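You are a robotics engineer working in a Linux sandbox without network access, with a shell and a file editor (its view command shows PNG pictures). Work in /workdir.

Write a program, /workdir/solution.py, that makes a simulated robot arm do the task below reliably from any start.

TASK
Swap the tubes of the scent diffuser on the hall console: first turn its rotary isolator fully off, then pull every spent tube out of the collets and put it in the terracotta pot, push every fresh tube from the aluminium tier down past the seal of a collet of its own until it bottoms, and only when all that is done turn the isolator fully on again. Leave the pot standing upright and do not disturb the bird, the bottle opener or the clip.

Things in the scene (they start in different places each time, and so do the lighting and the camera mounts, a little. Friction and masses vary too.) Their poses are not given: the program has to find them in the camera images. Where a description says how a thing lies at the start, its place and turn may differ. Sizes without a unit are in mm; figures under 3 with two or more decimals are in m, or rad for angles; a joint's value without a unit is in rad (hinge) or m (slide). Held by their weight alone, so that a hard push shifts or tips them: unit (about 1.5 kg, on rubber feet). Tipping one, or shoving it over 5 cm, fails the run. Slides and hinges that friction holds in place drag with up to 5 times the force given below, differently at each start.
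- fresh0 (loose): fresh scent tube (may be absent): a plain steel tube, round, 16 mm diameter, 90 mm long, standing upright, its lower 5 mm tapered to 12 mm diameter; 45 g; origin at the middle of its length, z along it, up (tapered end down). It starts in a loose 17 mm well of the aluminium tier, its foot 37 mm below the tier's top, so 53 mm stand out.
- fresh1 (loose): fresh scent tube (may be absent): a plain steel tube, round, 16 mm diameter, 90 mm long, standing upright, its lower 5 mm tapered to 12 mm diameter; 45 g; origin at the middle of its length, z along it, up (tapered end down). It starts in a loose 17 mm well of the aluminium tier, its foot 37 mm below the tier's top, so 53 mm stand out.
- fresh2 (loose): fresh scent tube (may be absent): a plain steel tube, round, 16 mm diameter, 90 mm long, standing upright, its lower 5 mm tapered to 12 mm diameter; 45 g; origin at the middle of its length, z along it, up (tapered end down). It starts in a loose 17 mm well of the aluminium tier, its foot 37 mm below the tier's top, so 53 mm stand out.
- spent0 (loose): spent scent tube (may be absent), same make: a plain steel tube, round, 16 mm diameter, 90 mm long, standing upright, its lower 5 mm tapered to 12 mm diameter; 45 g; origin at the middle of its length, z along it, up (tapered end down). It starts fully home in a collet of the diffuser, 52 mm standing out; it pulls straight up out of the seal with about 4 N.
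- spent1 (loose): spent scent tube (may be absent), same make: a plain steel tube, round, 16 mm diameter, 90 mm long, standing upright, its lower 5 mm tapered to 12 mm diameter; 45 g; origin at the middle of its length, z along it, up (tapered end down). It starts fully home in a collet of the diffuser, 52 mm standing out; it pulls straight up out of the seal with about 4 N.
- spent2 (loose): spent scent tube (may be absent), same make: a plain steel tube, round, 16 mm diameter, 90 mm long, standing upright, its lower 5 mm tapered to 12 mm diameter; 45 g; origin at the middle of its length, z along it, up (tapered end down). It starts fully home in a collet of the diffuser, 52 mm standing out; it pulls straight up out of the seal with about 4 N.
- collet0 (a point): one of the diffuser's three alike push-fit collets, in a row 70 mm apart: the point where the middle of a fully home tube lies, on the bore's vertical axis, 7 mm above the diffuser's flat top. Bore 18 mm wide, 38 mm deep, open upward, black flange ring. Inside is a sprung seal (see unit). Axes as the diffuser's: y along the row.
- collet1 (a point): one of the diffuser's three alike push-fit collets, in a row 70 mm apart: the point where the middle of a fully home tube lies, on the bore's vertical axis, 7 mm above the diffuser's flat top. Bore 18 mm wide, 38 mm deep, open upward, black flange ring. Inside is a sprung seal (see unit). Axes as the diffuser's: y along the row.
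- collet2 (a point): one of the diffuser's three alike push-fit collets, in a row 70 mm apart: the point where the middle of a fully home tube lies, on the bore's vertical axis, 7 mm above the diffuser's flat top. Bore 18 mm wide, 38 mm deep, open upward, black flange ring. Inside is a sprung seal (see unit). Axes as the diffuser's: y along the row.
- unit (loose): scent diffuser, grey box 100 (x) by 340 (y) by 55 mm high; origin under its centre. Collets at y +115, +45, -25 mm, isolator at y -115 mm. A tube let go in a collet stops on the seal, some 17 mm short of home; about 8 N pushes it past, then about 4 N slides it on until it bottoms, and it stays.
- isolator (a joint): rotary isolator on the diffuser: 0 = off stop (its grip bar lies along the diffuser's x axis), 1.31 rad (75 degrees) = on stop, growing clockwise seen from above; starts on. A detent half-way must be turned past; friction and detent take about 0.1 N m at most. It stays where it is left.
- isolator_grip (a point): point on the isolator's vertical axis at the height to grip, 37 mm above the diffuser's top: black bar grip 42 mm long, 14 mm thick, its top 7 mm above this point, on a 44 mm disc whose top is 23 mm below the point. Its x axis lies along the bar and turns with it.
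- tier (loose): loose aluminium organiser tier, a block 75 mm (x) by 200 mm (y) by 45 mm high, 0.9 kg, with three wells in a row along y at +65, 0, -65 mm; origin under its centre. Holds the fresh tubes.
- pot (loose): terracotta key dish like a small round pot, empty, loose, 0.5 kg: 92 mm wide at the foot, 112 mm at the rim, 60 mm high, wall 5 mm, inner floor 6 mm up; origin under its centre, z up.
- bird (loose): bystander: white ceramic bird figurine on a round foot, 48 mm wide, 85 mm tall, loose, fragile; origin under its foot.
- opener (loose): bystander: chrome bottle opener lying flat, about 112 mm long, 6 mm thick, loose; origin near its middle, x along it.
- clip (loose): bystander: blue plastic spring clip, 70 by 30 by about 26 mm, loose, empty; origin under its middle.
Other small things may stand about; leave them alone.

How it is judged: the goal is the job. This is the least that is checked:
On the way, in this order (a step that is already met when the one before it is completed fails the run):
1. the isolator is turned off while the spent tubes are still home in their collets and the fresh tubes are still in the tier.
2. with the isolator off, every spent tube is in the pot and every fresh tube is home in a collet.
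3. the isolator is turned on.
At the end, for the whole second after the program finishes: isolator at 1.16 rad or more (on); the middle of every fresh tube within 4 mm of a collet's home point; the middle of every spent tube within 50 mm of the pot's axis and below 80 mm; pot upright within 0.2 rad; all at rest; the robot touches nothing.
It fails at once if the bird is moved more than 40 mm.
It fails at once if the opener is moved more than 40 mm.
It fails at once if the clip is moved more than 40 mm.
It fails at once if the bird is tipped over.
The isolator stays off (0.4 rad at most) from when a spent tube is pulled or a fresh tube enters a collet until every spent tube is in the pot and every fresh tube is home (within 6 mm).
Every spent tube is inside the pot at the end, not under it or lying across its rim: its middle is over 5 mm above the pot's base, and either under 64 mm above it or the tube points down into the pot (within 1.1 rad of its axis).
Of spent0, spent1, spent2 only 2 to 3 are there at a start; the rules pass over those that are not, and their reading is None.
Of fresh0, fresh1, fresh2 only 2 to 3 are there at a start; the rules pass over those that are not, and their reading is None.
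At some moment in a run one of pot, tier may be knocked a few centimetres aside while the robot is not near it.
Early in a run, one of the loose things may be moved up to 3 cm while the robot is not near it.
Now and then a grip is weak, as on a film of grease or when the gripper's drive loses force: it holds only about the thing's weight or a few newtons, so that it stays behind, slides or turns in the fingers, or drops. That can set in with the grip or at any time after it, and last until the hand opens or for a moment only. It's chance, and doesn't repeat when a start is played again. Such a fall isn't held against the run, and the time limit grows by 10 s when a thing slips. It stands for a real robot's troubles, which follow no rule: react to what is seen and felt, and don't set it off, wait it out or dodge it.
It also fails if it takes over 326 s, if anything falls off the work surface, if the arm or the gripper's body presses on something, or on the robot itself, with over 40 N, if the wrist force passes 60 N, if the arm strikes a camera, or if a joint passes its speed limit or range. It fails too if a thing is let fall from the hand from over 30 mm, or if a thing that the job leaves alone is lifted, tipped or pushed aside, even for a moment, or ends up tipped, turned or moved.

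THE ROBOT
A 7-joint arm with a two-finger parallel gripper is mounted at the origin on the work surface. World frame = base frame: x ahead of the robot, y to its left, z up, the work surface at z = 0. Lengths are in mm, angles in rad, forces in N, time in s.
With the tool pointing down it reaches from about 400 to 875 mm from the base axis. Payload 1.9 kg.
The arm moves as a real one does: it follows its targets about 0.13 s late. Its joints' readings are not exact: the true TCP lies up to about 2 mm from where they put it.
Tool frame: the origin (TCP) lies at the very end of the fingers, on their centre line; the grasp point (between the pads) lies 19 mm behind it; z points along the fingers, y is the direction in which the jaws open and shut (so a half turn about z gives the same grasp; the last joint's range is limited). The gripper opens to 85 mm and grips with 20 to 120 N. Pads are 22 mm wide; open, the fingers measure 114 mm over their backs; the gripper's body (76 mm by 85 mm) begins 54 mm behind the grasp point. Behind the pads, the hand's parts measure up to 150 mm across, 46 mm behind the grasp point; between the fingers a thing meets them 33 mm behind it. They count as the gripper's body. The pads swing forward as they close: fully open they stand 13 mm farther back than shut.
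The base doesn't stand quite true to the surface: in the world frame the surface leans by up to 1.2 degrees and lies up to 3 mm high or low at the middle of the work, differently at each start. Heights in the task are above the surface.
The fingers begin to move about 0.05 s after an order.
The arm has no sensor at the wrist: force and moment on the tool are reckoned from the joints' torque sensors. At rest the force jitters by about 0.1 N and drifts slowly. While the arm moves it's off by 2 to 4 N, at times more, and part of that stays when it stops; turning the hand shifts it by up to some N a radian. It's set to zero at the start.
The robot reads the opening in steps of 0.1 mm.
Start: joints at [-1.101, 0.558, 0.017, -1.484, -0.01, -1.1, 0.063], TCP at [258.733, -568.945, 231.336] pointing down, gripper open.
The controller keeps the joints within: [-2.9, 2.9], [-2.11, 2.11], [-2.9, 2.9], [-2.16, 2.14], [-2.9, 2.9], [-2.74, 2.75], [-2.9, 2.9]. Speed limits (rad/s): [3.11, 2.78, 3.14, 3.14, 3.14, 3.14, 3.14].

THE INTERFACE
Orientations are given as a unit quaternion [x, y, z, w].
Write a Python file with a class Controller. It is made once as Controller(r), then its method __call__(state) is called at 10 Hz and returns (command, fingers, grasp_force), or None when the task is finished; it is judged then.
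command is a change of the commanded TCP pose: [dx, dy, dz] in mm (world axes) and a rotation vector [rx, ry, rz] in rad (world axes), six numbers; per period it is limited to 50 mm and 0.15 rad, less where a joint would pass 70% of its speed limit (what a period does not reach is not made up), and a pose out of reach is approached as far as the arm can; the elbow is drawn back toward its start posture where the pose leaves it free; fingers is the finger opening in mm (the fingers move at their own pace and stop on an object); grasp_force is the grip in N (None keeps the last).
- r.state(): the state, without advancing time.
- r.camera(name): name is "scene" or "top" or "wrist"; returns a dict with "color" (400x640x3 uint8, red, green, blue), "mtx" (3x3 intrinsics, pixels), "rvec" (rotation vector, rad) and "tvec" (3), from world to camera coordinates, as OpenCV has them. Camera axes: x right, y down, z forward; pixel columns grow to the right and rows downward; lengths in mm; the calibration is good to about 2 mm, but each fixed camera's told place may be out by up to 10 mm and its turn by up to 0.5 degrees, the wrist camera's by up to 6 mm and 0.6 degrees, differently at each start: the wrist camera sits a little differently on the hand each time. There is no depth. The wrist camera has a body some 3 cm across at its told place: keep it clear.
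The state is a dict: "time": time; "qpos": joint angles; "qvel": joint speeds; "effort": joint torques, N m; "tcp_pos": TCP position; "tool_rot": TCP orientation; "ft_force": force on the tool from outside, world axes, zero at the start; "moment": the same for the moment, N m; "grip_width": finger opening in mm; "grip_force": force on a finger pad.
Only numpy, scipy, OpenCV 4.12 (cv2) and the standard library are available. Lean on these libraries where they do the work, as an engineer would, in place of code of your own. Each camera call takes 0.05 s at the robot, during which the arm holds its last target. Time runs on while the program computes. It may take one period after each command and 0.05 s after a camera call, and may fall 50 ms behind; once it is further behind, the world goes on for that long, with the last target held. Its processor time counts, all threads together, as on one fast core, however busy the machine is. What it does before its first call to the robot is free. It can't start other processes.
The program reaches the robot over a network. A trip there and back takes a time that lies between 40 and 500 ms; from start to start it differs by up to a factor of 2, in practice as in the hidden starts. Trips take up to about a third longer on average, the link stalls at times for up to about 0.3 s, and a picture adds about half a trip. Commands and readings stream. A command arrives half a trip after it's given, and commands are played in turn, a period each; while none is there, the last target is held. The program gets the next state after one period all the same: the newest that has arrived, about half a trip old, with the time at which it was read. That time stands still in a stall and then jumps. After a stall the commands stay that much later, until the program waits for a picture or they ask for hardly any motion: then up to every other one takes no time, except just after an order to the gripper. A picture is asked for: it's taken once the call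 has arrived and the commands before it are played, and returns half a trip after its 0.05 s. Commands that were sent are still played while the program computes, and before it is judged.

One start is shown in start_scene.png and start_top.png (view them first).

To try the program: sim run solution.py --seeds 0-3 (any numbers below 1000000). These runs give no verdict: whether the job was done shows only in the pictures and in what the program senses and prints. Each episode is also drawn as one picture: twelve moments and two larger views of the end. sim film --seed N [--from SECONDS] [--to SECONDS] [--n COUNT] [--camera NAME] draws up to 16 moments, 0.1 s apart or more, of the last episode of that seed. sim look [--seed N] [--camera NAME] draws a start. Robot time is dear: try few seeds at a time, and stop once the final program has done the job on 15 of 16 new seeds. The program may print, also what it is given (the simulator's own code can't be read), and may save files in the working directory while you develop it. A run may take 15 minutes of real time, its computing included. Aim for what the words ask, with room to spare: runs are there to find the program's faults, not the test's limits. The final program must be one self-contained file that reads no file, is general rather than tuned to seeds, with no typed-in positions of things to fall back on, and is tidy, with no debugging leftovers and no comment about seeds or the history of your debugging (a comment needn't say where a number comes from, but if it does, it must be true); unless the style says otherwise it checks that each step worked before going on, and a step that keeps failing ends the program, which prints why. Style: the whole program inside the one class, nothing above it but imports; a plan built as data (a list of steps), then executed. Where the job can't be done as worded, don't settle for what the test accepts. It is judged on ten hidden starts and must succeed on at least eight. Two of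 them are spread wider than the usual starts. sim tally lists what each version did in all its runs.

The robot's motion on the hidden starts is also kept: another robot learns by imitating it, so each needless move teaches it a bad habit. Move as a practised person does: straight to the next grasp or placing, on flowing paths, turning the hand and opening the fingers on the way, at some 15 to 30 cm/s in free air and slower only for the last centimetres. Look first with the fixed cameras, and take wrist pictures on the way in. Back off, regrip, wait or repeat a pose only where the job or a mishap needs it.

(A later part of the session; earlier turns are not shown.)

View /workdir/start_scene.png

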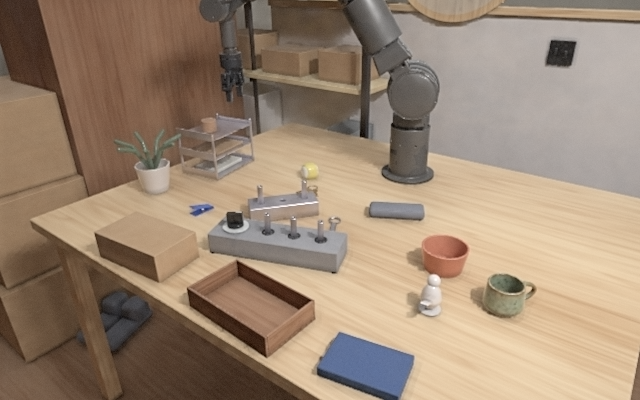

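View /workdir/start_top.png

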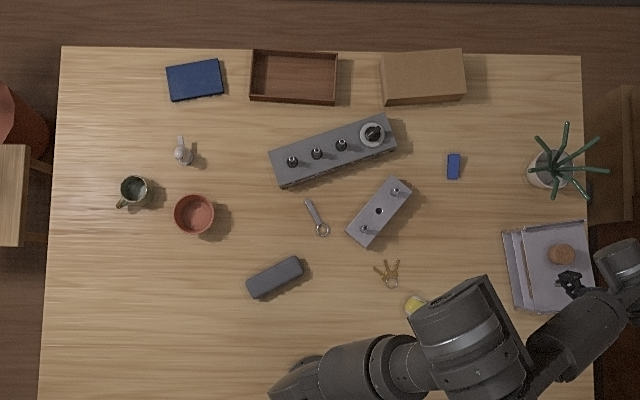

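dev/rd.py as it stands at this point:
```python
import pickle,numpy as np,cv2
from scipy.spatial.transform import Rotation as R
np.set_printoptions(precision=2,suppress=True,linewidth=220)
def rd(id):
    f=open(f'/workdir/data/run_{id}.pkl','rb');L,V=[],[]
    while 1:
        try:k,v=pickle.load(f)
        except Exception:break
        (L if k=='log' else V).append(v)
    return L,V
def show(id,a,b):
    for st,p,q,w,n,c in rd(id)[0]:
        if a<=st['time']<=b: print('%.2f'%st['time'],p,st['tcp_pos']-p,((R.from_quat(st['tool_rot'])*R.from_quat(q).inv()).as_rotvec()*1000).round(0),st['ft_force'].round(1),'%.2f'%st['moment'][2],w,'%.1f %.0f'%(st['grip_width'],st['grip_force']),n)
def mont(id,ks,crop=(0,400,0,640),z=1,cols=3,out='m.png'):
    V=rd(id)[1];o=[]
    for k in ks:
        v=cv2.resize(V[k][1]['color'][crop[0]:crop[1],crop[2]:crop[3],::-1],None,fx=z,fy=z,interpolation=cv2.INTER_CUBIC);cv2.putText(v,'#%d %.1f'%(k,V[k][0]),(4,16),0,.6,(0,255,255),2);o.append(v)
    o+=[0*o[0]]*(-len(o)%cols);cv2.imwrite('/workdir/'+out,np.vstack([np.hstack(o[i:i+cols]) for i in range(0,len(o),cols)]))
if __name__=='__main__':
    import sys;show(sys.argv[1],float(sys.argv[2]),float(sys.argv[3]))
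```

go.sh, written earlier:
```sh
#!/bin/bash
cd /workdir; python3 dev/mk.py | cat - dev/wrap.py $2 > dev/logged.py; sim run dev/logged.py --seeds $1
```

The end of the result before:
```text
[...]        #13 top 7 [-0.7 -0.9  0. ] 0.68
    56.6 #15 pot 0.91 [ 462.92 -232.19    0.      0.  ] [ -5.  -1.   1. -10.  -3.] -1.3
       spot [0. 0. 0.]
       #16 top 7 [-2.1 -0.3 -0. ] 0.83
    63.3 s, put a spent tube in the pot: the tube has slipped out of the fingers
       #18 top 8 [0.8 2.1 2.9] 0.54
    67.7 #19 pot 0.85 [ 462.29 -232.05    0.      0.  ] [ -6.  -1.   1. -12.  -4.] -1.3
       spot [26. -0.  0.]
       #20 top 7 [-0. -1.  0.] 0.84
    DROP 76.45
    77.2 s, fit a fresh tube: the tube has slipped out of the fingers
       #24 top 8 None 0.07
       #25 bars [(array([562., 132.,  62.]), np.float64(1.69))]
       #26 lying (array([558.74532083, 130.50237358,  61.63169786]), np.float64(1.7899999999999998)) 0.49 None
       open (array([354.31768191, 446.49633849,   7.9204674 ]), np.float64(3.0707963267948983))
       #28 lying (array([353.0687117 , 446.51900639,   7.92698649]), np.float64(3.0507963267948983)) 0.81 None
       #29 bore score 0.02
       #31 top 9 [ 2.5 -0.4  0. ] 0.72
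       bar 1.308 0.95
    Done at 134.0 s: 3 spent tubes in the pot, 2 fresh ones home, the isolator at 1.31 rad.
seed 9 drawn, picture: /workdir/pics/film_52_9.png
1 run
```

```bash
cd /workdir && cp dev/t_inject.py dev/t_inject3.py && cat >> dev/t_inject3.py <<'E'
    def __init__(s,r):
        super().__init__(r); s.plan[3:]=[]
    def open_place(s,*a):
        p,t=super().open_place(*a); return p,t+np.pi
E
dev/go.sh 9 dev/t_inject3.py | grep -v " unit \| tier \|slide\|top 5\|crowd"; cd dev; python3 -c "
import rd
rd.mont(876880,[8,9,10,11],(0,400,60,580),1,4,'m.png')"
```

View /workdir/m.png

```text
seed 9: ran (52.56 s, 0.38 s of it while the program computed)
  peaks (forces smoothed over 0.04 s; joint_speed as a share of its limit): {'wrist_N': 24.39, 'joint_speed': 0.56}
  printed:
    id 876880
    0.0 #1 None 1.00 [-0.08 -1.93  1.72 -0.  ] [-1. -1.  1.  0.  0.] 0.0
       bar -0.012 0.72
    DROP 10.9083
    11.4 s, put a spent tube in the pot: the tube has slipped out of the fingers
       #5 bars [(array([ 495., -134.,    8.]), np.float64(1.04)), (array([ 249., -257.,   10.]), np.float64(-2.36)), (array([ 261., -278.,   10.]), np.float64(-2.36))]
       #6 lying (array([ 493.61405309, -134.6583651 ,    8.06852735]), np.float64(1.0)) 0.77 None
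       open (array([341.88548255, 430.8298003 ,   7.31442813]), np.float64(-0.27079632679489496))
       #8 lying (array([342.92192436, 431.09729912,   7.37530186]), np.float64(2.870796326794898)) 0.8 None
       #9 bore score 0.03
       #11 top 9 [2.4 1.6 0. ] 0.64
    49.0 #12 pot 0.89 [ 462.46 -233.82    0.      0.  ] [-6.  1.  0. -9. -4.] -1.4
       spot [-26.   0.   0.]
       #13 top 7 [-1.5 -0.6  0. ] 0.68
    Done at 51.0 s: 1 spent tubes in the pot, 0 fresh ones home, the isolator at -0.01 rad.
seed 9 drawn, picture: /workdir/pics/film_53_9.png
1 run
```

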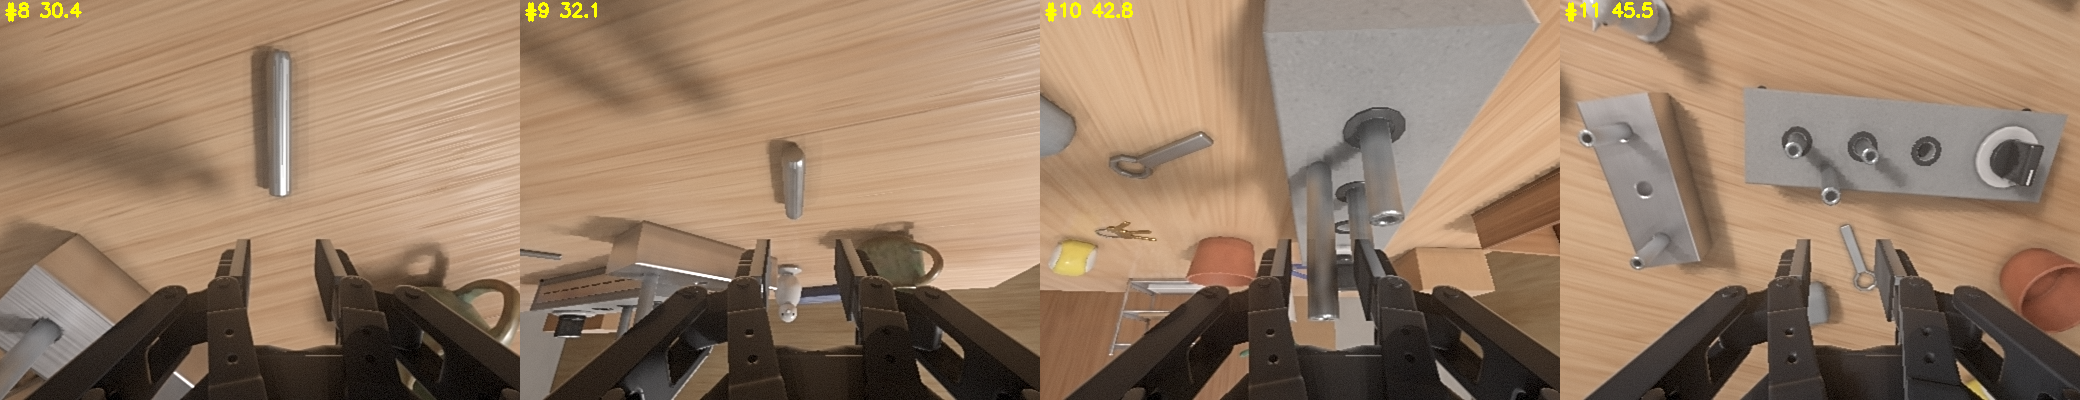

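```bash
cd /workdir && cp dev/t_inject.py dev/t_inject3.py && cat >> dev/t_inject3.py <<'E'
    def __init__(s,r):
        super().__init__(r); s.plan[3:]=[]
    def find_lying(s,m,yaw,level):
        return super().find_lying(m,yaw+np.pi*(level==65),level)
E
dev/go.sh 9 dev/t_inject3.py | grep -v " unit \| tier \|slide\|top 5\|crowd"; cd dev; python3 -c "
import rd
rd.mont(876880,[8,9],(80,260,230,430),4,2,'m.png')"
```

View /workdir/m.png

```text
seed 9: ran (56.13 s, 0.4 s of it while the program computed)
  peaks (forces smoothed over 0.04 s; joint_speed as a share of its limit): {'wrist_N': 24.03, 'joint_speed': 0.57}
  printed:
    id 876880
    0.0 #1 None 1.00 [-0.08 -1.93  1.72 -0.  ] [-1. -1.  1.  0.  0.] 0.0
       bar -0.012 0.69
    DROP 10.6917
    11.2 s, put a spent tube in the pot: the tube has slipped out of the fingers
       #5 bars [(array([ 497., -135.,    8.]), np.float64(1.04)), (array([ 248., -258.,   10.]), np.float64(-2.36)), (array([ 260., -279.,   10.]), np.float64(-2.36))]
       #6 lying (array([ 493.27332158, -135.49440099,    8.06619148]), np.float64(1.0)) 0.76 None
       open (array([341.88548255, 430.8298003 ,   7.54712288]), np.float64(-0.27079632679489496))
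       #8 lying (array([339.644593  , 430.896675  ,   7.63879721]), np.float64(2.870796326794898)) 0.8 None
       #9 bore score 0.31
       #11 top 9 [1.  3.1 0. ] 0.66
    52.6 #12 pot 0.89 [ 460.28 -233.61    0.      0.  ] [-5. -1.  1. -9. -3.] -1.3
       spot [-26.   0.   0.]
       #13 top 7 [-0.5 -1.   0. ] 0.71
    Done at 54.5 s: 1 spent tubes in the pot, 0 fresh ones home, the isolator at -0.01 rad.
seed 9 drawn, picture: /workdir/pics/film_54_9.png
1 run
```

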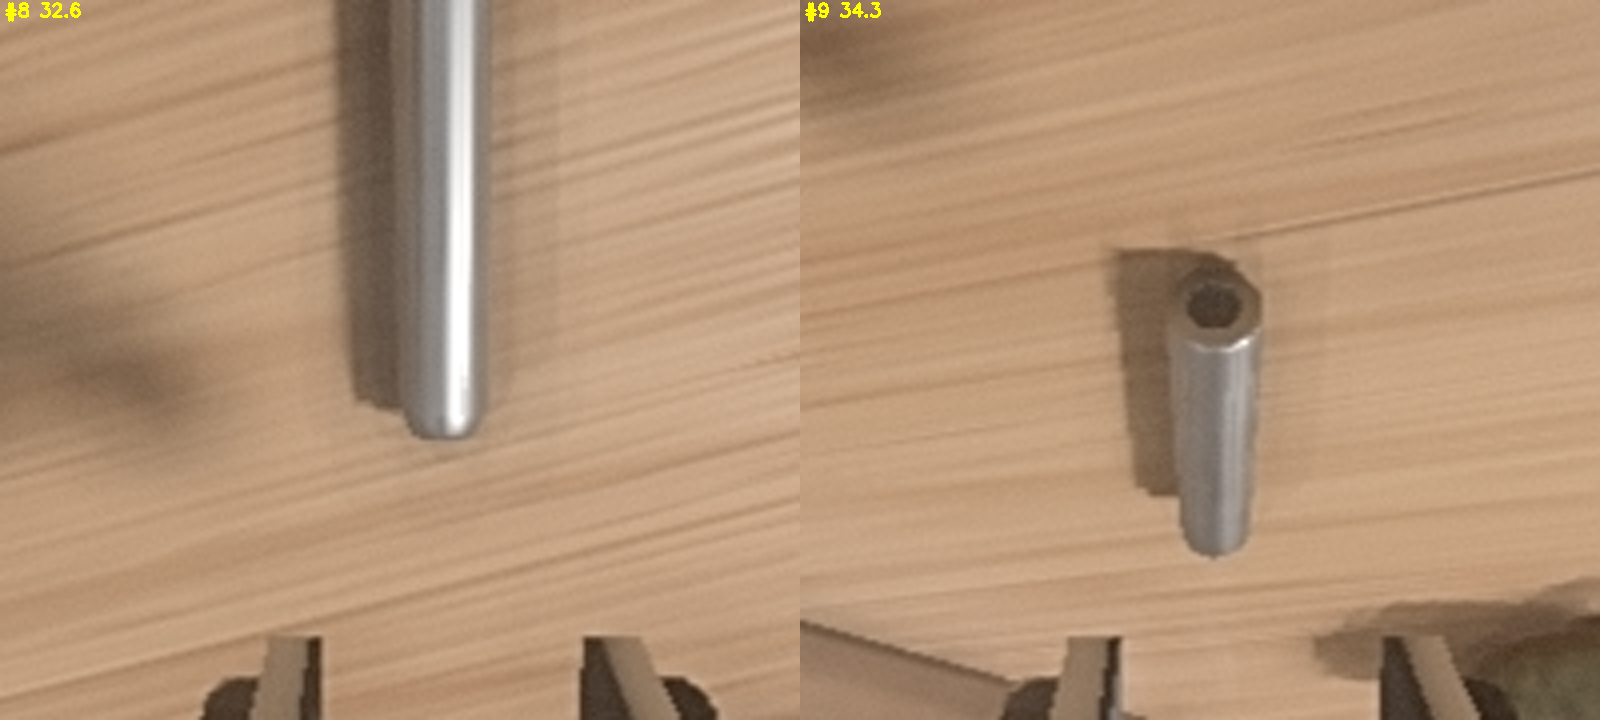

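```bash
cd /workdir && python3 -m pyflakes solution.py 2>/dev/null; awk 'length>120' solution.py; sed -n 1,100p solution.py; grep -n "top_score\|self.share\|self.slide\|seed" solution.py; md5sum solution.py; sim run solution.py --seeds 100-103
```

```text
import cv2
import numpy as np
from scipy.spatial.transform import Rotation


class Controller:
    """Swaps the tubes of the scent diffuser. Units: mm, rad, N, s.

    The plan is a list of steps. A step is a generator that yields one command per period, and raises
    Mishap when it has not worked; it is then tried again from whatever state things are in.
    """

    # The things, each in its own frame.
    SIZE = {"unit": (100, 340), "tier": (75, 200), "pot": (108, 108)}    # outlines as the cameras see them
    TOP = {"unit": 55, "tier": 45, "pot": 60}
    FLOOR = {"unit": 17, "tier": 8, "pot": 6}
    SOCKET_Y = {"unit": (-25, 45, 115), "tier": (-65, 0, 65)}
    TUBE, RADIUS = 90, 8
    ISOLATOR_Y, OFF, ON = -115, 0.0, 1.31

    # The arm: joint axes, the link after each joint, and the wrist camera's told mount in the tool frame.
    AXES = np.array([[0, 0, 1], [0, 1, 0], [0, 0, 1], [0, -1, 0], [0, 0, 1], [0, -1, 0], [0, 0, 1]], float)
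    LINKS = np.array([[0, 45, 301], [0, 45, 0], [0, 0, 510], [0, -70, 0], [0, 0, 396], [0, -54, 0], [0, 0, 322]])
    STICTION = np.array([0, 0.003, 0, 0.0045, 0, 0, 0])    # the nudge that each joint needs to reverse
    MOUNT_POS = np.array([76.8, -6.4, -142.59])
    MOUNT_ROT = Rotation.from_rotvec([-0.23577, -0.23665, 1.55822]).as_matrix()

    # Handling. The arm is stiff, so for work in contact the fingers are set just under the thing's thickness:
    # it then slides between them before the wrist is overloaded.
    OPEN, OVERLAP, GRIP = 34, 30, 25
    TURN_WIDTH, PUSH_WIDTH, SET_DOWN_WIDTH = 13.8, 15.3, 15.6
    FAST, ACCEL, PERIOD = 280, 700, 0.1
    CARRY_Z, CLEAR_Z, NEAREST = 200, 160, 410
    TRIES = 5    # the same mishap this often in one step ends the program

    # The estimate x: the wrist camera's shift and turn, the surface's two slopes and height,
    # then x, y, z and yaw of each thing from these slots on, and last how far a picture taken on the move
    # is behind its told pose, as a share of the arm's lag behind its target.
    SLOT = {"unit": 9, "tier": 13, "pot": 17}

    # Kinds of edge, by what lies inside it.
    DARK, BRIGHT, GREY, RED = range(4)

    class Mishap(Exception):
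        """A step has not worked."""

    def __init__(self, r):
        cv2.setNumThreads(1)
        self.r = r
        self.fingers, self.force, self.speed = 85, self.GRIP, 0.0
        self.heading, self.nudge, self.bias = np.zeros(7), np.zeros(7), np.zeros(6)
        self.x, self.middle = np.zeros(22), np.zeros(2)
        self.cov = np.diag(np.r_[[4] * 3, [0.006] * 3, 0.012, 0.012, 3, [15, 15, 0.7, 0.1] * 3, 0.05] ** 2.0)
        self.sockets = {"unit": ["unseen"] * 3, "tier": ["unseen"] * 3}
        self.bar = self.ON
        self.foot = None      # the held tube's lower end, in the tool frame
        self.lost = None      # where the hand was when it lost a tube
        self.stands = []      # (thing, place on it) where that tube may have stayed standing
        self.in_pot = []      # where the spent tubes were put, from the pot's axis
        self.blocked = 0      # how often the held tube has missed its collet
        self.mishaps = []     # what has gone wrong in the present step
        self.free_force = 0.0    # the upward force reading before the last grip
        self.state = self.pos = self.rot = None    # the last reading, and the commanded pose
        self.first_view = self.parked = self.unit_flip = None    # set by survey
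        self.plan = [
            ("find the things", self.survey),
            ("turn the isolator off", self.turn_isolator, self.OFF),
            *[("put a spent tube in the pot", self.move_tube, "unit", self.put_in_pot)] * 3,
            *[("fit a fresh tube", self.move_tube, "tier", self.put_in_collet)] * 3,
            ("account for the tubes", self.count_tubes),
            ("turn the isolator on", self.turn_isolator, self.ON),
            ("take the hand away", self.withdraw),
        ]
        self.script = self.execute()

    def __call__(self, state):
        self.state = state
        command = next(self.script, None)
        return None if command is None else (command, self.fingers, self.force)

    def execute(self):
        for title, step, *args in self.plan:
            self.mishaps = []
            while True:
                try:
                    yield from step(*args) or ()
                    break
                except self.Mishap as why:
                    print(f"{self.state['time']:.1f} s, {title}: {why}")
                    self.mishaps.append(str(why))
                    self.speed = 0.0
                    if self.mishaps.count(str(why)) == self.TRIES:
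                        print(f"Stopped: could not {title}, because {why}.")
                        return
        print(f"Done at {self.state['time']:.1f} s: {len(self.in_pot)} spent tubes in the pot, "
              f"{self.sockets['unit'].count('home')} fresh ones home, the isolator at {self.bar:.2f} rad.")

    # ---------------------------------------------------------------- steps

    def survey(self):
834a4928ccf4cedfc431a7537e7dcaec  solution.py
seed 100: ran (52.08 s, 0.14 s of it while the program computed)
  peaks (forces smoothed over 0.04 s; joint_speed as a share of its limit): {'wrist_N': 27.49, 'joint_speed': 0.24}
  printed:
    9.6 s, put a spent tube in the pot: the tube has slipped out of the fingers
    Done at 50.7 s: 2 spent tubes in the pot, 2 fresh ones home, the isolator at 1.30 rad.
seed 101: ran (64.84 s, 0.05 s of it while the program computed)
  peaks (forces smoothed over 0.04 s; joint_speed as a share of its limit): {'wrist_N': 27.64, 'joint_speed': 0.24}
  printed:
    Done at 63.5 s: 3 spent tubes in the pot, 3 fresh ones home, the isolator at 1.29 rad.
seed 102: ran (56.71 s, 0.07 s of it while the program computed)
  peaks (forces smoothed over 0.04 s; joint_speed as a share of its limit): {'wrist_N': 26.96, 'joint_speed': 0.24}
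  printed:
    Done at 55.3 s: 3 spent tubes in the pot, 2 fresh ones home, the isolator at 1.29 rad.
seed 103: ran (64.43 s, 0.08 s of it while the program computed)
  peaks (forces smoothed over 0.04 s; joint_speed as a share of its limit): {'wrist_N': 31.86, 'joint_speed': 0.24}
  printed:
    Done at 63.0 s: 3 spent tubes in the pot, 3 fresh ones home, the isolator at 1.32 rad.
seed 100 drawn, picture: /workdir/pics/film_58_100.png
seed 101 drawn, picture: /workdir/pics/film_58_101.png
seed 102 drawn, picture: /workdir/pics/film_58_102.png
seed 103 drawn, picture: /workdir/pics/film_58_103.png
4 run
```

View /workdir/pics/film_58_100.png

```bash
cd /workdir && cat > dev/ends.py <<'E'
import sys,glob,cv2,numpy as np
o=[]
for s in sys.argv[1:]:
    f=sorted(glob.glob(f'pics/film_*_{s}.png'),key=lambda p:int(p.split('_')[1]))[-1];im=cv2.imread(f)[675:].copy();cv2.putText(im,s,(520,40),0,1,(0,0,255),2);o.append(im)
o+=[0*o[0]]*(len(o)%2);cv2.imwrite('m.png',np.vstack([np.hstack(o[i:i+2]) for i in range(0,len(o),2)]))
E
python3 dev/ends.py 100 101 102 103; sim tally | tail -1
```

View /workdir/m.png

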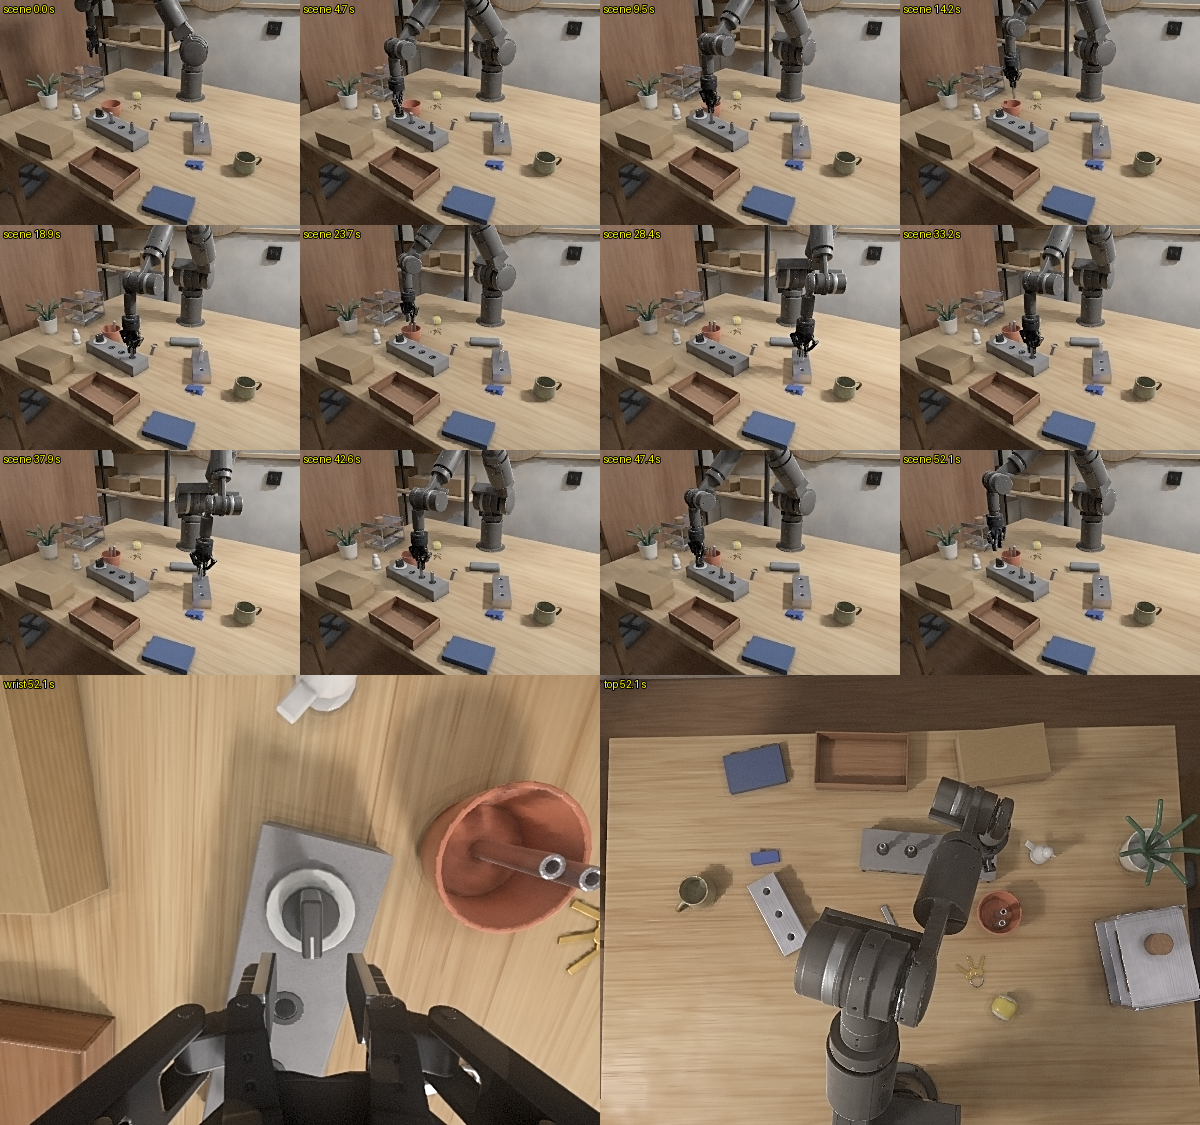

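```text
version 24, solution.py as it stands: 4 runs, on seeds 100-103; peak wrist force 32 N, highest fall 3 mm, largest shift of a thing to be left alone 34 mm
```

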